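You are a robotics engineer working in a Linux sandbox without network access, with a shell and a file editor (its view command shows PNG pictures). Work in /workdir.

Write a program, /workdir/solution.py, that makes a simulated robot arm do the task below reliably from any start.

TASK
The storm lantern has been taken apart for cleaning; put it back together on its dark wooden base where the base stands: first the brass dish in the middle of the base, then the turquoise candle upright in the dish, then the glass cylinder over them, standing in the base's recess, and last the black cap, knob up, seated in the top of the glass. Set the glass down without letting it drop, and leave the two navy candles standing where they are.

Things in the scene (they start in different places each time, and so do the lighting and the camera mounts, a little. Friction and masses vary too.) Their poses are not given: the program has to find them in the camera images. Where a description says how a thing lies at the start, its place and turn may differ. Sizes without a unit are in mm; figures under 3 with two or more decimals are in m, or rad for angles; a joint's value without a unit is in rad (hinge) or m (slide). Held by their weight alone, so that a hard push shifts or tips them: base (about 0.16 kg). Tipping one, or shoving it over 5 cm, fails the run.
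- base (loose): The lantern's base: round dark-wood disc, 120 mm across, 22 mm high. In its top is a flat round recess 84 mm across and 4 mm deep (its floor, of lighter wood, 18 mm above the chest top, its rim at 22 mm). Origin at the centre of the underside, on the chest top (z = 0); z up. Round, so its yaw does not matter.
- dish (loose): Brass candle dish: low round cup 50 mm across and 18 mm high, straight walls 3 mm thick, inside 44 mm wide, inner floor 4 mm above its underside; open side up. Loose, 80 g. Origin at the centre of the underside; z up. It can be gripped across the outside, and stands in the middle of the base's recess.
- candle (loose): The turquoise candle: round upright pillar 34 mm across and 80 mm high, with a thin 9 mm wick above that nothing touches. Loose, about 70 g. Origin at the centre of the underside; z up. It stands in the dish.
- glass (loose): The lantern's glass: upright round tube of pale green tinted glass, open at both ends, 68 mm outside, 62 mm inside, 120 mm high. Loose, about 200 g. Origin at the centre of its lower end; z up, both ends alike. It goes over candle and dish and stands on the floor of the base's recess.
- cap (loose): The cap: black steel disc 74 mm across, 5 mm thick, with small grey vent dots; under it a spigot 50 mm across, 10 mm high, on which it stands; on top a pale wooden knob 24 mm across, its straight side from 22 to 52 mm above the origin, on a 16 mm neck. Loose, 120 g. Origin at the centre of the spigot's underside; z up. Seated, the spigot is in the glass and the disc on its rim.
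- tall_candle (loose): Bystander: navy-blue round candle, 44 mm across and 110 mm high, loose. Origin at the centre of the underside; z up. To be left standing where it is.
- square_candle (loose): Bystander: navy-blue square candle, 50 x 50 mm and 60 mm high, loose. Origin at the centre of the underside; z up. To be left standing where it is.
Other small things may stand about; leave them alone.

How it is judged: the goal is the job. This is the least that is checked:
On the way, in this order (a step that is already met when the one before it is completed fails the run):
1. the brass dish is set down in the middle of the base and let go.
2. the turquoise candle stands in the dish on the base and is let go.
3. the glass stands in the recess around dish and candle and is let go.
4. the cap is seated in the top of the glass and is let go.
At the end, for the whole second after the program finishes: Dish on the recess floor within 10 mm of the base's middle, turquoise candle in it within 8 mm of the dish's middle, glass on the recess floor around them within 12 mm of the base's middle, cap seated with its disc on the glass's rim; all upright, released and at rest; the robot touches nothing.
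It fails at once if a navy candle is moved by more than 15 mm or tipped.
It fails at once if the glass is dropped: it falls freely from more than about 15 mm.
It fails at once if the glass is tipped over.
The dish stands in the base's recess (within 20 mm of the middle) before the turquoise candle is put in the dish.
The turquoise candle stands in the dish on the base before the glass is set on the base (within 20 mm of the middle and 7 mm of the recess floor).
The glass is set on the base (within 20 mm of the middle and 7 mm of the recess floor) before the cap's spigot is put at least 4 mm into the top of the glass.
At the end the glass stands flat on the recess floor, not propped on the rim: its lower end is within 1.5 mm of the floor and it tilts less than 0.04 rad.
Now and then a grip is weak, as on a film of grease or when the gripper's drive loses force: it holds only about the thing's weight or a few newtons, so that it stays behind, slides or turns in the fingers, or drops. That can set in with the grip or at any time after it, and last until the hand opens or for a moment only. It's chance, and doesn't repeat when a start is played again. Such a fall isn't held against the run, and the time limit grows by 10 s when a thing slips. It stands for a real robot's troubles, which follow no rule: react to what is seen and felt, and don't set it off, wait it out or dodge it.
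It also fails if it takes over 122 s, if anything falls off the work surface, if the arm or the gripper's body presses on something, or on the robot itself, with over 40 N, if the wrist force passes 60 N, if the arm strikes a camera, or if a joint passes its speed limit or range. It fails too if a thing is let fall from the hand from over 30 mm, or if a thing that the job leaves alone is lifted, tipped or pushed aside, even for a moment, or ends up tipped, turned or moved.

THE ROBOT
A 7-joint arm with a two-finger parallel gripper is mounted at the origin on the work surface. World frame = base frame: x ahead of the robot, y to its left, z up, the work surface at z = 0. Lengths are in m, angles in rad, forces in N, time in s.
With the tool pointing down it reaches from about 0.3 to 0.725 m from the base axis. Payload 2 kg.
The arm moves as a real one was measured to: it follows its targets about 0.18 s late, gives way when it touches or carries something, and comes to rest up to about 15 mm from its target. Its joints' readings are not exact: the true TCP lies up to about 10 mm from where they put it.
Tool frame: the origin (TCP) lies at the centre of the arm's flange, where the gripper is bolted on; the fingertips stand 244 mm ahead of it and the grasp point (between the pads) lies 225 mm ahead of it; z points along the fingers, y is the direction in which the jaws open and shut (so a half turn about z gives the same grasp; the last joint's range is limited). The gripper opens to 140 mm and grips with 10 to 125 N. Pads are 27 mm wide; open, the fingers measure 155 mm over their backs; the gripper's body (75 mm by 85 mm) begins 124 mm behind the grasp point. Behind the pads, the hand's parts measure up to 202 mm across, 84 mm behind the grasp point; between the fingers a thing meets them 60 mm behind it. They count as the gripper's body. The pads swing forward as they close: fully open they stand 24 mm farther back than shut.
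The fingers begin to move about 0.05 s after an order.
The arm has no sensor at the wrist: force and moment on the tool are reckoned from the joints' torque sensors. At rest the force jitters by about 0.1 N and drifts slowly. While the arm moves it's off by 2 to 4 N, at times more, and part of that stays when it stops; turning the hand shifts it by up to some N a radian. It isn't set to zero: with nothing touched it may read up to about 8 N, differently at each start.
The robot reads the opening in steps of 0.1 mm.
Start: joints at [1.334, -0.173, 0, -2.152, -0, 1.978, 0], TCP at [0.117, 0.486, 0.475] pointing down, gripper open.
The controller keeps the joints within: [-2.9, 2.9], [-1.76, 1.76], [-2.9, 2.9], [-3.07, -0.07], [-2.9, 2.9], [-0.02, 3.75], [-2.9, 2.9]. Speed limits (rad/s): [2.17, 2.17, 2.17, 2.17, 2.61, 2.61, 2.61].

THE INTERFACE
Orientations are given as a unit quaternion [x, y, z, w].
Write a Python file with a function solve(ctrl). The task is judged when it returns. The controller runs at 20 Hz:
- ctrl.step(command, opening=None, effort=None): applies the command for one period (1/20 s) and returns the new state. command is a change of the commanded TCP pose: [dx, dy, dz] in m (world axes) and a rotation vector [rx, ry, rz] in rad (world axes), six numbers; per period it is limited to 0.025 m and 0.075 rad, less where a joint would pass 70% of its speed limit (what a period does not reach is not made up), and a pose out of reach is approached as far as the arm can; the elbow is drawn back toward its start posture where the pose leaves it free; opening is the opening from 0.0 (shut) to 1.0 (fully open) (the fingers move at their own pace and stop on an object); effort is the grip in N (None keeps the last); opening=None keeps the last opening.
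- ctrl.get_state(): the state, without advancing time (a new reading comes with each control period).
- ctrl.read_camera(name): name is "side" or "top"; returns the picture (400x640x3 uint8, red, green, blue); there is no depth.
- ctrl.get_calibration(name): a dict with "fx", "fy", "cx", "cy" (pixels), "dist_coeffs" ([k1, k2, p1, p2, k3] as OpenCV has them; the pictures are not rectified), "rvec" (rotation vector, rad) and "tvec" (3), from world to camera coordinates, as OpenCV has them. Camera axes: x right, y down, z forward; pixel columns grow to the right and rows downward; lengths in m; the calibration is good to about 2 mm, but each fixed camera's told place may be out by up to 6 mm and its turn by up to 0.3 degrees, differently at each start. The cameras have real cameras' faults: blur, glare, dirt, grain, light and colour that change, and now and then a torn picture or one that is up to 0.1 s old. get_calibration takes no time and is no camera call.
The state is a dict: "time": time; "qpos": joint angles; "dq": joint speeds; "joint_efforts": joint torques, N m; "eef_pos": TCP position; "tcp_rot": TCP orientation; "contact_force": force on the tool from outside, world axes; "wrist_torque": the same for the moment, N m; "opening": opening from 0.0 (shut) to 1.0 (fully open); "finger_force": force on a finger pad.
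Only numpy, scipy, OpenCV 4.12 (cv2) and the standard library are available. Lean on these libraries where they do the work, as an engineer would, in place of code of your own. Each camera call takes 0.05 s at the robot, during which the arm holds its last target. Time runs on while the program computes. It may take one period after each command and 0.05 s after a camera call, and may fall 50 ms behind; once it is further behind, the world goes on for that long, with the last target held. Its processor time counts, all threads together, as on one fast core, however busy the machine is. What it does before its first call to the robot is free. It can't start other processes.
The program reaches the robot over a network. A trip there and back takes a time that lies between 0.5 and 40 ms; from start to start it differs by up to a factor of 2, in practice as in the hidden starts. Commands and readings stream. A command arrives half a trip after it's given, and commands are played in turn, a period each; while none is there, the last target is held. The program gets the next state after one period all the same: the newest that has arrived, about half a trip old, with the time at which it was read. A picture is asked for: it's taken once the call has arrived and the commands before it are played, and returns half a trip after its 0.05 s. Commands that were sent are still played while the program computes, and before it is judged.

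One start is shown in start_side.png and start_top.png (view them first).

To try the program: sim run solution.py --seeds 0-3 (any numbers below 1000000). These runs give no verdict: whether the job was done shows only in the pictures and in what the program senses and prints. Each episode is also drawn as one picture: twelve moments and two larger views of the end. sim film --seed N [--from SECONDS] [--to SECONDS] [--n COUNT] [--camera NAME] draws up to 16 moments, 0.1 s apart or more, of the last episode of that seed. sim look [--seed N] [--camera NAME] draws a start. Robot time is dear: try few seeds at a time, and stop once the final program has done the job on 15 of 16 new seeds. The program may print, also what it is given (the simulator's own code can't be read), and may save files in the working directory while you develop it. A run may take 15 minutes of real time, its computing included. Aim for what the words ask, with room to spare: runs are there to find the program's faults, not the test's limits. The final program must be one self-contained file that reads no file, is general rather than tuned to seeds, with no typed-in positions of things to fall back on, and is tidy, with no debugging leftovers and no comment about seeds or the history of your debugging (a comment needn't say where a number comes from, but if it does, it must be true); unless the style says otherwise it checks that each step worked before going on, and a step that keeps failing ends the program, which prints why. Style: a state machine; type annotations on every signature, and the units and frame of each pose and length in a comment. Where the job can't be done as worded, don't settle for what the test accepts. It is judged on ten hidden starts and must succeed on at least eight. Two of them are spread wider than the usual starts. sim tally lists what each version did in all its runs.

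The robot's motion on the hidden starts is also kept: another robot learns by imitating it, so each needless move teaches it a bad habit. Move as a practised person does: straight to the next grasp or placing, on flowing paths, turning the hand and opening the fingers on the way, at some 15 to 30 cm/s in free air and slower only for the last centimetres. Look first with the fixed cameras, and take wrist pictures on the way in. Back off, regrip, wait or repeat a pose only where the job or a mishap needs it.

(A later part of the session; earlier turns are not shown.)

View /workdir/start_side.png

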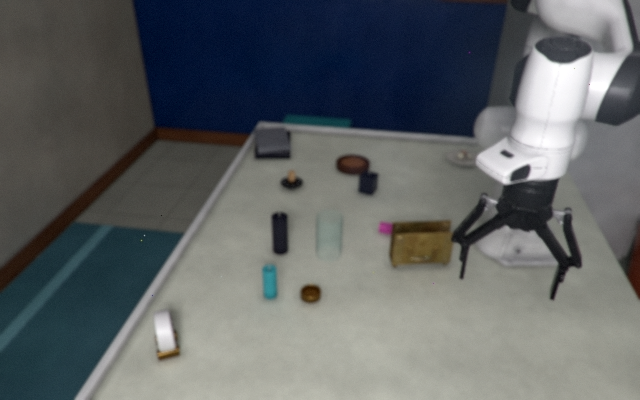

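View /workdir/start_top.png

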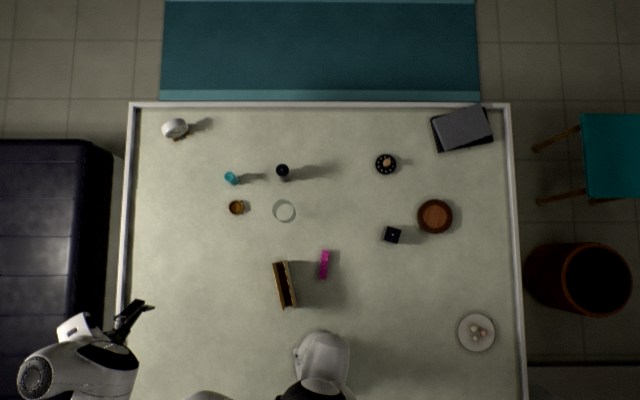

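```bash
cd /workdir; cat > probe2.py <<'E'
import numpy as np, cv2, pickle
from scipy.spatial.transform import Rotation as R
def solve(ctrl):
    log=[];pics=[]
    s=ctrl.get_state()
    cmd=np.array(s['eef_pos']); yaw=[1.334]
    def step(p,y,o=None):
        d=p-cmd; cmd[:]=p; dy=y-yaw[0]; yaw[0]=y
        s=ctrl.step([*d,0,0,dy],o); log.append((cmd.copy(),y,s)); return s
    def move(p,y,T,o=None,hold=0):
        p0=cmd.copy();y0=yaw[0];n=int(T*20)
        for i in range(1,n+1):
            t=i/n;k=t*t*(3-2*t)
            step(p0+(np.array(p)-p0)*k,y0+(y-y0)*k,o)
        for i in range(hold): step(cmd.copy(),y)
    def pic():
        pics.append((ctrl.get_state(),ctrl.read_camera('side'),ctrl.read_camera('top')))
    pic()
    move([.5,.38,.40],1.57,2,.6,15);pic()
    move([.5,.38,.28],1.57,1,.6,15);pic()
    for d in ([.002,0,0],[.002,0,0],[.002,0,0],[-.002,0,0],[-.002,0,0],[-.002,0,0],[-.002,0,0],[0,.003,0],[0,.003,0],[0,-.003,0],[0,-.003,0],[0,-.003,0]):
        move(cmd+d,1.57,.05,None,7)
    f0=np.array(log[-1][2]['contact_force'])
    for i in range(80):
        s=step(cmd-[0,0,.001],1.57)
        if s['contact_force'][2]-f0[2]>12: break
    move(cmd,1.57,.3);pic()
    move([.5,.38,.29],0.78,1,.35,10);pic()
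    move([.5,.38,.29],0,1,.35,10);pic()
    move([.5,.38,.29],0,.5,1.,10);pic()
    move([.5,.38,.42],0,1,0.,10);pic()
    move([.5,0,.42],0,2,.5,15);pic()
    move([.6,-.3,.42],0,2,.5,15);pic()
    pickle.dump((log,pics,{n:ctrl.get_calibration(n) for n in('side','top')}),open('p2.pkl','wb'))
E
sim run probe2.py --seeds 0; python3 -c "import matplotlib; print(matplotlib.__version__)"
python3 - <<'E'
import pickle,numpy as np,cv2
from scipy.spatial.transform import Rotation as R
np.set_printoptions(precision=1,suppress=True,linewidth=200)
log,pics,cal=pickle.load(open('p2.pkl','rb'))
for n,c in cal.items(): print(n,-R.from_rotvec(c['rvec']).inv().apply(c['tvec'])*1000)
for i,(c,y,s) in enumerate(log):
    r=R.from_quat(s['tcp_rot']); e=(r*(R.from_euler('z',y)*R.from_euler('x',np.pi)).inv()).as_rotvec()
    if i%3==0 or 186<i<245: print(i,round(s['time'],2),c*1e3,(s['eef_pos']-c)*1e3,e*1e3,s['contact_force'],round(s['opening'],3),round(s['finger_force'],1))
T=[]
for s,a,b in pics[1:]:
    c=cal['side'];p=s['eef_pos']-[0,0,.17]
    u,v=cv2.projectPoints(p[None],c['rvec'],c['tvec'],np.array([[c['fx'],0,c['cx']],[0,c['fy'],c['cy']],[0,0,1]]),c['dist_coeffs'])[0].ravel()
    T.append(cv2.resize(cv2.getRectSubPix(a,(130,110),(u,v)),None,fx=4,fy=4,interpolation=cv2.INTER_CUBIC))
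cv2.imwrite('pics/a.png',np.vstack([np.hstack(T[i*3:i*3+3]) for i in range(3)])[...,::-1])
cv2.imwrite('pics/b.png',np.vstack([np.hstack([pics[i][2] for i in r]) for r in ((2,5),(8,9))])[...,::-1])
E
```

View /workdir/pics/a.png

View /workdir/pics/b.png

```text
seed 0: ran (26.74 s, 0.11 s of it while the program computed)
  peaks (forces smoothed over 0.04 s; joint_speed as a share of its limit): {'wrist_N': 18.33, 'joint_speed': 0.41}
seed 0 drawn, picture: /workdir/pics/film_27_0.png
1 run
side [ 312.  1177.3  808.7]
top [ 344.8  -15.7 1329.5]
0 0.2 [118.  485.9 475.8] [-0.7  0.2  0.1] [ 1.5 -0.3 -0.5] [ 1.8  2.2 -4. ] 1.0 0.0
3 0.35 [128.  483.1 473.8] [-10.6   2.9   2.1] [ 1.5 -0.3 -6.8] [ 1.6  1.8 -3.9] 0.811 0.0
6 0.5 [148.4 477.5 469.8] [-26.7   7.5   6.2] [  1.8   0.7 -26.8] [ 0.8  2.3 -5.1] 0.601 0.0
9 0.65 [177.1 469.5 464.1] [-40.2  11.6  11.1] [  1.2   4.  -45.5] [ 0.5  3.7 -3. ] 0.6 0.0
12 0.8 [212.3 459.8 457.1] [-48.4  14.4  14.8] [ -1.1   8.8 -58.7] [ 0.8  3.1 -4.4] 0.6 0.0
15 0.95 [252.  448.8 449.2] [-53.5  15.9  16.3] [ -0.5  10.2 -67.6] [ 0.4  3.  -4. ] 0.6 0.0
18 1.1 [294.3 437.  440.8] [-57.5  15.2  15.5] [  1.1  11.  -73.1] [ 1.1  3.6 -4.6] 0.6 0.0
21 1.25 [337.3 425.1 432.3] [-60.8  11.8  13. ] [  3.2  10.7 -75.3] [ 0.8  1.7 -3.5] 0.6 0.0
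24 1.4 [378.9 413.6 424. ] [-61.8   8.5  12. ] [  2.9   5.7 -73.7] [ 0.5  4.4 -4.5] 0.6 0.0
27 1.55 [417.3 402.9 416.4] [-59.6   5.9  12. ] [ -1.9  -3.7 -68.8] [ 0.9  3.5 -5.1] 0.6 0.0
30 1.7 [450.6 393.7 409.8] [-54.4   3.7  11.2] [ -8.8 -11.  -62.2] [-0.1  2.2 -4.3] 0.6 0.0
33 1.85 [476.8 386.4 404.6] [-46.1   1.5   9.2] [-11.3 -11.4 -55.4] [ 1.6  2.3 -4.6] 0.6 0.0
36 2.0 [493.9 381.7 401.2] [-34.3  -0.8   6.2] [-11.4 -12.6 -46.9] [-0.4  3.4 -5.9] 0.6 0.0
39 2.15 [500. 380. 400.] [-18.5  -4.2   2.3] [-11.6 -15.8 -37. ] [ 0.5  3.7 -4.7] 0.6 0.0
42 2.3 [500. 380. 400.] [-6.1 -6.1 -0.8] [-12.3 -18.9 -28.9] [ 0.1  4.  -4.8] 0.6 0.0
45 2.45 [500. 380. 400.] [-3.3 -4.5 -1.6] [-10.6 -19.6 -24.7] [ 0.3  3.1 -4.7] 0.6 0.0
48 2.6 [500. 380. 400.] [-4.  -2.4 -0.9] [ -7.3 -18.4 -21. ] [ 1.2  2.8 -4.9] 0.6 0.0
51 2.75 [500. 380. 400.] [-4.1 -1.8 -0.6] [ -4.7 -16.7 -19.8] [ 0.3  2.2 -5. ] 0.6 0.0
54 2.9 [500. 380. 400.] [-3.8 -1.9 -0.8] [ -2.5 -14.8 -20. ] [ 0.9  2.1 -4.8] 0.6 0.0
57 3.22 [500.  380.  392.7] [-3.4 -2.1  6.3] [  0.5 -12.2 -20.2] [ 2.1  2.4 -4.9] 0.6 0.0
60 3.37 [500.  380.  374.1] [-3.4 -1.8 23.2] [ -0.1  -9.2 -19.7] [-0.1  1.2 -3.7] 0.6 0.0
63 3.52 [500. 380. 349.] [-2.  -0.7 38.5] [ -5.6  -2.5 -19.5] [-0.2  3.2 -3.4] 0.6 0.0
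66 3.67 [500.  380.  322.2] [ 0.4  1.2 43.7] [ -9.6  -2.2 -19.3] [-0.5  3.8 -2.5] 0.6 0.0
69 3.82 [500.  380.  298.8] [ 1.6  2.2 38.1] [-14.4  -1.8 -18.8] [ 2.1  2.1 -3.7] 0.6 0.0
72 3.97 [500.  380.  283.4] [ 2.   2.5 25.8] [-18.2  -1.5 -18. ] [ 0.3  3.1 -5.7] 0.6 0.0
75 4.12 [500. 380. 280.] [2.1 2.5 8.9] [-19.9  -1.1 -17.5] [ 1.6  1.9 -5.1] 0.6 0.0
78 4.27 [500. 380. 280.] [2.5 2.6 0.2] [-19.2  -0.2 -17.5] [ 1.6  2.1 -5.5] 0.6 0.0
81 4.42 [500. 380. 280.] [ 2.7  2.7 -0.2] [-16.3  -0.  -17.9] [-0.1  2.8 -6.1] 0.6 0.0
84 4.57 [500. 380. 280.] [ 2.8  2.7 -0.3] [-14.    1.  -18.2] [ 0.6  2.2 -4.7] 0.6 0.0
87 4.72 [500. 380. 280.] [ 2.8  2.7 -0.5] [-12.2   2.3 -18.4] [ 0.   2.7 -4. ] 0.6 0.0
90 5.04 [502. 380. 280.] [ 0.9  2.6 -0.6] [ -9.    4.7 -18.8] [-0.2  2.4 -5. ] 0.6 0.0
93 5.19 [502. 380. 280.] [ 1.1  2.4 -0.7] [ -8.4   5.1 -19.3] [-0.8  1.8 -4.2] 0.6 0.0
96 5.34 [502. 380. 280.] [ 1.5  1.9 -0.7] [ -7.2   5.9 -20.5] [-0.2  2.7 -4.8] 0.6 0.0
99 5.49 [504. 380. 280.] [-0.3  1.7 -0.8] [ -5.9   6.9 -21. ] [ 0.2  2.2 -4.5] 0.6 0.0
102 5.64 [504. 380. 280.] [-0.   1.3 -0.9] [ -4.6   7.8 -21.9] [-0.2  2.5 -5. ] 0.6 0.0
105 5.79 [504. 380. 280.] [ 0.3  0.8 -0.9] [ -3.3   8.7 -23. ] [ 0.6  2.2 -4.7] 0.6 0.0
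108 5.94 [506. 380. 280.] [-1.6  0.7 -1. ] [ -2.1   9.6 -23.3] [ 0.8  2.1 -5. ] 0.6 0.0
111 6.09 [506. 380. 280.] [-1.2  0.3 -1. ] [ -1.   10.4 -24.4] [ 0.8  3.3 -5.7] 0.6 0.0
114 6.24 [504. 380. 280.] [ 1.  -0.1 -1. ] [ -0.1  11.  -25. ] [ 0.9  3.2 -5.6] 0.6 0.0
117 6.39 [504. 380. 280.] [ 0.9  0.2 -1.1] [  0.3  11.4 -23.8] [ 1.5  2.7 -4.9] 0.6 0.0
120 6.54 [504. 380. 280.] [ 0.4  0.8 -1.1] [  0.6  11.7 -21.7] [ 0.5  2.9 -4.3] 0.6 0.0
123 6.69 [502. 380. 280.] [ 2.2  1.  -1.2] [  0.7  11.8 -20.6] [ 0.4  3.4 -4.2] 0.6 0.0
126 6.84 [502. 380. 280.] [ 2.   1.3 -1.2] [  0.8  12.  -19.2] [-0.4  3.5 -5.4] 0.6 0.0
129 6.99 [502. 380. 280.] [ 1.7  1.7 -1.3] [  0.9  12.2 -17.7] [-0.4  3.7 -4.4] 0.6 0.0
132 7.14 [500. 380. 280.] [ 3.7  1.8 -1.2] [  1.   12.2 -16.9] [-0.4  3.6 -4.4] 0.6 0.0
135 7.29 [500. 380. 280.] [ 3.3  2.3 -1.3] [  1.2  12.5 -15.3] [ 0.6  3.2 -5.2] 0.6 0.0
138 7.44 [498. 380. 280.] [ 5.1  2.6 -1.3] [  1.3  12.6 -14.2] [ 0.9  2.1 -5.3] 0.6 0.0
141 7.59 [498. 380. 280.] [ 4.9  2.7 -1.3] [  1.4  12.7 -13.3] [ 1.5  2.8 -5.4] 0.6 0.0
144 7.74 [498. 380. 280.] [ 4.6  3.2 -1.4] [  1.5  12.9 -11.9] [ 1.8  3.7 -5.5] 0.6 0.0
147 7.89 [498. 383. 280.] [ 4.4  0.4 -1.4] [  1.6  13.  -11. ] [ 2.2  3.4 -5.1] 0.6 0.0
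150 8.04 [498. 383. 280.] [ 3.8  1.2 -1.4] [ 2.  13.3 -9.1] [ 1.9  3.8 -4.3] 0.6 0.0
153 8.19 [498. 383. 280.] [ 3.1  2.1 -1.4] [ 2.3 13.5 -7. ] [ 1.3  3.  -4.2] 0.6 0.0
156 8.34 [498. 386. 280.] [ 3.  -0.7 -1.4] [ 2.4 13.6 -6.2] [ 0.5  2.1 -3.2] 0.6 0.0
159 8.49 [498. 386. 280.] [ 2.1  0.4 -1.4] [ 2.9 13.9 -3.9] [ 1.1  2.6 -4.1] 0.6 0.0
162 8.64 [498. 383. 280.] [ 1.8  3.9 -1.4] [ 3.  14.  -2.7] [ 0.5  2.7 -4.4] 0.6 0.0
165 8.79 [498. 383. 280.] [ 2.1  3.4 -1.4] [ 2.8 13.8 -3.3] [ 0.6  2.8 -4.6] 0.6 0.0
168 8.94 [498. 383. 280.] [ 3.2  2.  -1.4] [ 2.4 13.5 -5.4] [-0.4  2.7 -4.2] 0.6 0.0
171 9.09 [498. 380. 280.] [ 3.5  4.6 -1.5] [ 2.3 13.5 -6. ] [-1.2  2.  -4.3] 0.6 0.0
174 9.24 [498. 380. 280.] [ 4.1  3.9 -1.4] [ 2.1 13.4 -7.1] [-0.8  2.5 -3.6] 0.6 0.0
177 9.39 [498. 380. 280.] [ 4.7  3.  -1.4] [ 2.  13.2 -8.4] [ 0.6  3.6 -4.5] 0.6 0.0
180 9.54 [498. 377. 280.] [ 4.9  5.8 -1.4] [ 2.  13.2 -8.6] [ 0.   2.9 -4.6] 0.6 0.0
183 9.69 [498. 377. 280.] [ 5.7  4.7 -1.4] [  1.7  13.  -10.3] [-0.1  1.5 -4.3] 0.6 0.0
186 9.84 [498. 377. 279.] [ 6.2  4.1 -0.5] [  1.6  13.  -11.3] [ 0.5  1.7 -3.7] 0.6 0.0
187 9.89 [498. 377. 278.] [6.2 4.  0.5] [  1.7  13.  -11.3] [ 0.2  1.6 -3.7] 0.6 0.0
188 9.94 [498. 377. 277.] [6.2 4.1 1.5] [  1.7  13.  -11.2] [ 0.5  1.7 -3.4] 0.6 0.0
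189 9.99 [498. 377. 276.] [6.1 4.1 2.4] [  1.8  13.  -11. ] [-0.   1.3 -3.4] 0.6 0.0
190 10.04 [498. 377. 275.] [6.  4.1 3.2] [  2.   12.9 -10.8] [-0.5  2.2 -3.8] 0.6 0.0
191 10.09 [498. 377. 274.] [5.8 4.  3.9] [  2.1  12.8 -10.8] [ 0.2  3.3 -3.2] 0.6 0.0
192 10.14 [498. 377. 273.] [5.6 3.9 4.4] [  2.1  12.8 -10.6] [ 1.1  3.6 -3.3] 0.6 0.0
193 10.19 [498. 377. 272.] [5.3 3.8 4.9] [  2.2  12.7 -10.5] [ 1.   2.9 -3.7] 0.6 0.0
194 10.24 [498. 377. 271.] [5.  3.5 5.3] [  2.2  12.6 -10.5] [ 1.   2.8 -3.9] 0.6 0.0
195 10.29 [498. 377. 270.] [4.7 3.3 5.7] [  2.3  12.5 -10.4] [ 1.1  2.3 -4.3] 0.6 0.0
196 10.34 [498. 377. 269.] [4.5 3.1 6.1] [  2.4  12.4 -10.4] [ 0.3  2.5 -3.7] 0.6 0.0
197 10.39 [498. 377. 268.] [4.2 2.9 6.5] [  2.4  12.3 -10.4] [ 0.1  3.5 -4.5] 0.6 0.0
198 10.44 [498. 377. 267.] [3.9 2.6 6.9] [  2.4  12.2 -10.3] [ 0.4  3.7 -4.2] 0.6 0.0
199 10.49 [498. 377. 266.] [3.7 2.4 7.4] [  2.5  12.1 -10.3] [ 0.4  4.1 -4.5] 0.6 0.0
200 10.54 [498. 377. 265.] [3.4 2.3 7.7] [  2.6  12.  -10.3] [-0.1  3.4 -4. ] 0.6 0.0
201 10.59 [498. 377. 264.] [3.2 2.1 8. ] [  2.6  11.9 -10.2] [ 0.7  3.6 -3.6] 0.6 0.0
202 10.64 [498. 377. 263.] [3.1 2.  8.2] [  2.7  11.8 -10.2] [ 1.1  2.2 -3.6] 0.6 0.0
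203 10.69 [498. 377. 262.] [3.  1.9 8.3] [  2.7  11.8 -10.2] [ 1.1  3.4 -3.9] 0.6 0.0
204 10.74 [498. 377. 261.] [2.9 1.9 8.4] [  2.7  11.7 -10.2] [ 0.3  3.6 -3.3] 0.6 0.0
205 10.79 [498. 377. 260.] [2.9 1.9 8.3] [  2.6  11.7 -10.1] [-0.1  2.9 -3.3] 0.6 0.0
206 10.84 [498. 377. 259.] [2.9 1.9 8.3] [  2.6  11.7 -10.1] [ 0.2  3.6 -2.6] 0.6 0.0
207 10.89 [498. 377. 258.] [2.9 1.9 8.2] [  2.5  11.7 -10. ] [ 0.1  3.4 -3.2] 0.6 0.0
208 10.94 [498. 377. 257.] [2.9 1.8 8.1] [  2.5  11.7 -10.1] [ 0.1  3.4 -5.2] 0.6 0.0
209 10.99 [498. 377. 256.] [2.9 1.8 8.1] [  2.4  11.7 -10. ] [ 1.2  3.4 -5.2] 0.6 0.0
210 11.04 [498. 377. 255.] [2.9 1.8 8. ] [  2.4  11.6 -10. ] [ 0.4  2.6 -4.4] 0.6 0.0
211 11.09 [498. 377. 254.] [2.9 1.9 8. ] [  2.4  11.7 -10. ] [-0.3  2.6 -4.7] 0.6 0.0
212 11.14 [498. 377. 253.] [2.9 1.8 7.9] [  2.3  11.7 -10. ] [-0.9  2.4 -4. ] 0.6 0.0
213 11.19 [498. 377. 252.] [2.9 1.8 8. ] [  2.3  11.6 -10. ] [-0.4  2.8 -5. ] 0.6 0.0
214 11.24 [498. 377. 251.] [2.9 1.9 7.9] [ 2.2 11.6 -9.9] [-0.8  2.2 -5.2] 0.6 0.0
215 11.29 [498. 377. 250.] [2.9 1.9 8. ] [ 2.2 11.6 -9.9] [-1.5  2.3 -4.9] 0.6 0.0
216 11.34 [498. 377. 249.] [2.9 1.9 7.9] [ 2.2 11.6 -9.9] [-1.2  3.5 -5.1] 0.6 0.0
217 11.39 [498. 377. 248.] [2.9 1.9 8. ] [ 2.2 11.5 -9.8] [-0.2  3.4 -4. ] 0.6 0.0
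218 11.44 [498. 377. 247.] [2.9 1.9 8. ] [ 2.1 11.5 -9.8] [ 0.1  3.  -4.7] 0.6 0.0
219 11.49 [498. 377. 246.] [2.9 1.9 8. ] [ 2.1 11.5 -9.8] [-0.1  3.2 -4.8] 0.6 0.0
220 11.54 [498. 377. 245.] [2.9 1.9 8. ] [ 2.1 11.4 -9.8] [ 1.   3.7 -3.8] 0.6 0.0
221 11.59 [498. 377. 244.] [2.9 1.9 8. ] [ 2.  11.4 -9.8] [ 0.7  3.8 -3.5] 0.6 0.0
222 11.64 [498. 377. 243.] [3.  1.9 8. ] [ 2.  11.4 -9.8] [-0.5  3.3 -3.3] 0.6 0.0
223 11.69 [498. 377. 242.] [3.  1.9 8. ] [ 1.9 11.4 -9.7] [ 0.6  2.7 -3.6] 0.6 0.0
224 11.74 [498. 377. 241.] [3.  1.9 8. ] [ 1.9 11.3 -9.8] [ 1.   2.1 -4. ] 0.6 0.0
225 11.79 [498. 377. 240.] [3.  1.9 8. ] [ 1.9 11.3 -9.7] [ 1.4  3.1 -4.7] 0.6 0.0
226 11.84 [498. 377. 239.] [3.  1.9 8. ] [ 1.8 11.3 -9.7] [ 1.   2.3 -4.8] 0.6 0.0
227 11.89 [498. 377. 238.] [3.  1.9 8. ] [ 1.8 11.3 -9.7] [ 2.1  2.7 -4.4] 0.6 0.0
228 11.94 [498. 377. 237.] [3.  1.9 7.9] [ 1.8 11.3 -9.7] [ 1.7  3.4 -4.3] 0.6 0.0
229 11.99 [498. 377. 236.] [3.  1.9 7.9] [ 1.7 11.2 -9.7] [ 1.1  2.7 -4.8] 0.6 0.0
230 12.04 [498. 377. 235.] [3.  1.9 7.9] [ 1.7 11.2 -9.7] [ 0.3  2.5 -4.8] 0.6 0.0
231 12.09 [498. 377. 234.] [3.  1.9 8.7] [ 1.8 10.6 -9.3] [-1.3  1.8 -1. ] 0.6 1.2
232 12.14 [498. 377. 233.] [3.  1.9 9.7] [ 1.7 10.6 -9.1] [-0.8  2.  -0.7] 0.6 1.5
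233 12.19 [498. 377. 232.] [ 3.   1.9 10.7] [ 1.7 10.5 -9.1] [-0.7  2.1 -0.8] 0.6 1.9
234 12.24 [498. 377. 231.] [ 3.   1.9 11.7] [ 1.7 10.5 -9. ] [-1.   2.4  0.1] 0.6 2.3
235 12.29 [498. 377. 230.] [ 3.   1.9 12.6] [ 1.6 10.5 -9. ] [-1.3  2.6  0.6] 0.6 2.6
236 12.34 [498. 377. 229.] [ 3.   1.9 13.6] [ 1.6 10.4 -8.9] [-1.4  2.6  1.4] 0.6 2.9
237 12.39 [498. 377. 228.] [ 2.9  1.9 14.6] [ 1.6 10.3 -8.9] [-1.9  2.4  2.2] 0.6 3.1
238 12.44 [498. 377. 227.] [ 2.9  1.9 15.6] [ 1.6 10.3 -8.8] [-2.1  2.5  2.6] 0.6 3.3
239 12.49 [498. 377. 226.] [ 2.9  1.9 16.5] [ 1.6 10.1 -8.7] [-1.9  2.1  3.6] 0.6 3.8
240 12.54 [498. 377. 225.] [ 2.9  1.9 17.5] [ 1.6 10.1 -8.6] [-2.2  1.9  4. ] 0.6 4.2
241 12.59 [498. 377. 224.] [ 2.9  1.9 18.5] [ 1.6 10.  -8.5] [-2.4  2.1  4.8] 0.6 4.5
242 12.64 [498. 377. 223.] [ 2.8  1.9 19.5] [ 1.6  9.9 -8.4] [-2.6  1.9  5.6] 0.6 4.8
243 12.69 [498. 377. 222.] [ 2.8  1.9 20.4] [ 1.5  9.9 -8.3] [-2.8  1.7  6.1] 0.6 5.2
244 12.74 [498. 377. 221.] [ 2.8  1.9 21.4] [ 1.5  9.7 -8.2] [-2.9  1.7  7. ] 0.6 5.5
246 12.84 [498. 377. 219.] [ 2.8  1.9 23.3] [ 1.4  9.6 -8. ] [-3.   1.4  8.4] 0.6 6.2
249 12.99 [498. 377. 219.] [ 2.7  1.9 23.3] [ 1.4  9.4 -7.7] [-3.5  0.7 10. ] 0.6 6.9
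252 13.14 [498. 377. 219.] [ 2.7  1.9 23.3] [ 1.3  9.3 -7.7] [-3.4  0.7 10. ] 0.6 6.9
255 13.46 [498.1 377.2 223.3] [ 5.2  0.8 20.5] [ 4.7 -5.8 42.8] [ 1.9 -0.8 10.5] 0.501 7.7
258 13.61 [498.4 377.6 234.3] [ 8.4 -1.6 12. ] [ 10.9 -20.2 145.3] [1.5 0.9 8. ] 0.351 6.4
261 13.76 [498.9 378.3 249.2] [ 7.9 -2.1 -2.7] [ 10.  -21.3 232.2] [ 3.5  4.5 -1.4] 0.35 2.2
264 13.91 [499.3 378.9 265. ] [  6.1  -1.4 -18.1] [  6.5 -20.2 269.8] [ 1.6  1.8 -4.6] 0.35 0.0
267 14.06 [499.7 379.5 278.9] [  3.5  -1.7 -26.8] [ -0.5 -10.3 259.6] [ 0.9  3.8 -5.8] 0.35 0.0
270 14.21 [499.9 379.9 288. ] [  2.6  -1.8 -21.8] [ -2.2 -10.1 202.6] [ 3.1  3.2 -5.6] 0.35 0.0
273 14.36 [500. 380. 290.] [ 2.3 -1.8 -9.3] [ -1.4 -12.3 103.9] [ 3.9  2.1 -3.8] 0.35 0.0
276 14.51 [500. 380. 290.] [ 1.7 -1.8 -2.4] [ -0.4 -13.1  45.6] [ 3.6  1.5 -3.4] 0.35 0.0
279 14.66 [500. 380. 290.] [ 1.5 -1.9 -2. ] [ -0.8 -12.2  26.8] [ 4.3  1.4 -6. ] 0.35 0.0
282 14.81 [500. 380. 290.] [ 1.5 -1.9 -2. ] [ -1.  -11.8  20.5] [ 4.4  1.8 -5.2] 0.35 0.0
285 15.12 [500. 380. 290.] [ 1.5 -1.9 -2. ] [ -1.3 -11.7  63.4] [ 3.5  1.6 -4.8] 0.35 0.0
288 15.28 [500. 380. 290.] [ 1.5 -1.9 -2. ] [ -1.8 -11.7 154.1] [ 4.5  1.  -4.9] 0.35 0.0
291 15.43 [500. 380. 290.] [ 1.5 -1.9 -2. ] [ -2.3 -11.6 229.1] [ 5.9  1.  -4.7] 0.35 0.0
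294 15.57 [500. 380. 290.] [ 1.9 -2.5 -1.9] [ -2.7 -11.4 265.1] [ 5.9 -0.4 -4.5] 0.35 0.0
297 15.72 [500. 380. 290.] [ 2.2 -2.9 -1.6] [ -2.5 -11.1 255.7] [ 6.5  0.1 -5.2] 0.35 0.0
300 15.88 [500. 380. 290.] [ 1.9 -2.8 -1.3] [ -2.5 -11.1 199.9] [ 5.5  0.3 -4.8] 0.35 0.0
303 16.02 [500. 380. 290.] [ 1.6 -2.4 -1.1] [ -2.9 -11.6 103. ] [ 6.5 -2.5 -4.5] 0.35 0.0
306 16.18 [500. 380. 290.] [ 1.4 -2.2 -1.1] [ -2.9 -11.8  45.4] [ 6.3 -1.9 -5.4] 0.35 0.0
309 16.32 [500. 380. 290.] [ 1.4 -2.2 -1.1] [ -2.8 -11.9  26.5] [ 4.3 -1.9 -3.7] 0.35 0.0
312 16.48 [500. 380. 290.] [ 1.4 -2.2 -1.1] [ -2.8 -11.8  20. ] [ 6.  -1.6 -4.5] 0.35 0.0
315 16.79 [500. 380. 290.] [ 1.1 -1.8 -1.1] [ -2.5 -11.6  16.4] [ 5.5 -1.7 -6. ] 0.45 0.0
318 16.94 [500. 380. 290.] [ 0.7 -1.3 -1.2] [ -1.9 -11.   15.9] [ 6.2 -3.  -5.3] 0.718 0.0
321 17.09 [500. 380. 290.] [ 0.5 -1.  -1.4] [-0.2 -9.5 15.1] [ 6.2 -2.  -2.9] 0.984 0.0
324 17.24 [500. 380. 290.] [ 0.5 -1.  -1.6] [ 1.6 -7.8 14. ] [ 5.7 -2.6 -4.5] 1.0 0.0
327 17.39 [500. 380. 290.] [ 0.5 -1.1 -1.8] [ 3.4 -6.  12.9] [ 6.5 -3.8 -4.7] 1.0 0.0
330 17.54 [500. 380. 290.] [ 0.5 -1.1 -1.9] [ 5.2 -4.4 12. ] [ 5.4 -4.4 -5.8] 1.0 0.0
333 17.86 [500.  380.  290.9] [ 0.5 -1.1 -3.1] [ 8.2 -1.5 10.5] [ 4.6 -1.6 -5.8] 1.0 0.0
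336 18.01 [500.  380.  303.5] [  0.5  -1.1 -15.7] [ 8.9 -1.1 10.1] [ 5.6 -2.  -5.2] 0.811 0.0
339 18.16 [500.  380.  326.6] [  0.8  -0.6 -35.1] [9.8 0.5 9.7] [ 6.  -1.5 -7.3] 0.543 0.0
342 18.31 [500. 380. 355.] [  1.6   0.2 -47. ] [10.4  1.9 10.1] [ 4.5 -3.4 -7.3] 0.275 0.0
345 18.46 [500.  380.  383.4] [  2.    0.7 -47.1] [12.8  1.5 10.5] [ 7.3 -2.3 -4.8] 0.012 0.0
348 18.61 [500.  380.  406.5] [  1.6   0.3 -38.2] [15.7  0.7 10.8] [ 4.6 -1.6 -6. ] 0.0 0.0
351 18.76 [500.  380.  419.1] [  0.7  -0.5 -23. ] [17.8  0.1 11.1] [ 6.6 -1.2 -3.7] 0.0 0.0
354 18.91 [500. 380. 420.] [ 0.  -1.1 -6.2] [18.8 -0.2 11. ] [ 7.5 -3.3 -4.1] 0.0 0.0
357 19.06 [500. 380. 420.] [ 0.  -1.1 -1.3] [18.4  0.3 10.8] [ 6.8 -2.7 -4.8] 0.0 0.0
360 19.21 [500. 380. 420.] [-0.1 -1.3 -1.5] [16.9  1.5 10.9] [ 6.  -1.1 -5.2] 0.0 0.0
363 19.57 [500.  379.3 420. ] [-0.1 -0.6 -1.6] [16.6  1.9 10.8] [ 6.3 -1.  -5.2] 0.0 0.0
366 19.73 [500.  369.4 420. ] [ 0.   9.1 -1.6] [16.5  1.9 10.5] [ 6.1 -0.9 -4.4] 0.189 0.0
369 19.88 [500.  349.2 420. ] [ 2.3 26.1 -1.7] [14.6  1.5  5.3] [ 4.3 -0.5 -5. ] 0.457 0.0
372 20.02 [500.  320.6 420. ] [ 7.3 43.6 -2.4] [  9.7   2.4 -11.3] [ 7.5 -0.6 -4.3] 0.5 0.0
375 20.18 [500.  285.7 420. ] [10.9 55.9 -2.8] [  1.8   8.8 -24.6] [ 6.3 -0.5 -4.5] 0.5 0.0
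378 20.32 [500.  246.2 420. ] [13.6 62.2 -1.6] [ -3.6  15.  -30.6] [ 5.9 -1.  -4.7] 0.5 0.0
381 20.48 [500.  204.2 420. ] [15.5 64.6 -0. ] [ -5.   16.5 -34.1] [ 7.4 -1.4 -4.7] 0.5 0.0
384 20.62 [500.  161.6 420. ] [16.1 64.2  0.6] [ -5.5  17.3 -36.1] [ 6.2 -1.7 -5.5] 0.5 0.0
387 20.77 [500.  120.2 420. ] [15.8 61.3  0.6] [ -5.4  18.  -37.3] [ 6.3 -0.9 -4.9] 0.5 0.0
390 20.93 [500.   82.1 420. ] [14.9 56.   0.5] [ -4.5  18.3 -37.9] [ 4.8 -1.2 -5.8] 0.5 0.0
393 21.07 [500.   49.1 420. ] [13.5 48.4  0.4] [ -3.   18.1 -38. ] [ 6.4 -1.2 -4.3] 0.5 0.0
396 21.23 [500.   23.1 420. ] [12.1 38.8  0.3] [ -1.1  17.7 -37.5] [ 5.6 -2.  -3.6] 0.5 0.0
399 21.38 [500.    6.1 420. ] [10.8 27.   0.1] [  0.8  17.  -36.5] [ 6.7 -2.2 -5.1] 0.5 0.0
402 21.52 [500.   0. 420.] [ 9.9 13.  -0.1] [  2.6  16.6 -35. ] [ 5.4 -1.7 -4.7] 0.5 0.0
405 21.68 [500.   0. 420.] [ 9.5  2.8 -0.3] [  3.4  16.4 -33.2] [ 6.1 -1.8 -5.7] 0.5 0.0
408 21.82 [500.   0. 420.] [ 9.4  0.8 -0.5] [  3.2  16.3 -30.9] [ 6.8 -0.8 -4.1] 0.5 0.0
411 21.98 [500.   0. 420.] [ 9.3  2.  -0.5] [  2.   16.2 -28.3] [ 5.1 -1.2 -4.1] 0.5 0.0
414 22.12 [500.   0. 420.] [ 9.2  2.7 -0.5] [  0.8  16.  -27. ] [ 5.6 -1.4 -4.2] 0.5 0.0
417 22.27 [500.   0. 420.] [ 9.2  2.6 -0.4] [ -0.3  15.8 -26.7] [ 5.  -1.2 -4.8] 0.5 0.0
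420 22.6 [501.6  -4.8 420. ] [ 7.5  7.  -0.3] [ -1.8  15.6 -26.3] [ 5.9 -1.  -4.6] 0.5 0.0
423 22.75 [506.1 -18.2 420. ] [ 3.1 18.2 -0.2] [ -2.2  14.7 -25.6] [ 6.8 -0.4 -5.3] 0.5 0.0
426 22.9 [512.9 -38.7 420. ] [-3.5 29.1  0. ] [ -1.9  11.9 -25.2] [ 6.2 -1.  -4.3] 0.5 0.0
429 23.05 [521.6 -64.8 420. ] [-12.2  38.1   0.4] [ -1.5   7.1 -25. ] [ 4.8 -1.5 -4. ] 0.5 0.0
432 23.2 [531.6 -94.9 420. ] [-20.   44.4   1.2] [ -2.7   2.6 -24.9] [ 4.1 -0.5 -3.2] 0.5 0.0
435 23.35 [ 542.5 -127.6  420. ] [-23.9  48.1   2.1] [ -8.6  -2.1 -24.4] [ 5.3 -1.2 -4.4] 0.5 0.0
438 23.5 [ 553.7 -161.2  420. ] [-25.5  49.9   2.1] [-16.8  -6.6 -23.8] [ 5.1 -2.4 -5.2] 0.5 0.0
441 23.65 [ 564.8 -194.4  420. ] [-25.6  50.1   1.5] [-20.2 -12.2 -24.4] [ 4.8 -2.  -3.2] 0.5 0.0
444 23.8 [ 575.2 -225.5  420. ] [-25.1  48.3   1. ] [-21.4 -12.5 -25.1] [ 5.  -2.2 -5.3] 0.5 0.0
447 23.95 [ 584.4 -253.1  420. ] [-23.9  44.4   0.9] [-21.8 -11.  -25.5] [ 4.9 -2.4 -5.6] 0.5 0.0
450 24.1 [ 591.9 -275.7  420. ] [-21.7  38.1   1. ] [-22.6  -8.7 -25.7] [ 6.1 -0.7 -3.2] 0.5 0.0
453 24.25 [ 597.2 -291.6  420. ] [-18.7  29.    0.7] [-24.1  -5.6 -26. ] [ 6.2 -1.  -3.6] 0.5 0.0
456 24.4 [ 599.8 -299.4  420. ] [-14.2  17.9   0.2] [-25.4  -2.4 -25.4] [ 5.1 -2.8 -4.3] 0.5 0.0
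459 24.55 [ 600. -300.  420.] [-8.8  7.3 -0.5] [-25.9   0.2 -24.1] [ 5.8 -0.5 -4.3] 0.5 0.0
462 24.7 [ 600. -300.  420.] [-5.4  4.  -1.1] [-23.5   0.6 -23. ] [ 4.1 -1.5 -4.6] 0.5 0.0
465 24.85 [ 600. -300.  420.] [-3.7  4.6 -0.8] [-19.3  -1.  -20.4] [ 5.3 -2.7 -4.6] 0.5 0.0
468 25.0 [ 600. -300.  420.] [-3.   5.  -0.3] [-15.2  -3.3 -18.8] [ 6.3 -2.8 -4.7] 0.5 0.0
471 25.15 [ 600. -300.  420.] [-2.9  4.8 -0.3] [-11.4  -5.2 -18.4] [ 6.  -2.1 -5.5] 0.5 0.0
Traceback (most recent call last):
  File "<string>", line 1, in <module>
    import matplotlib; print(matplotlib.__version__)
    ^^^^^^^^^^^^^^^^^
ModuleNotFoundError: No module named 'matplotlib'
```

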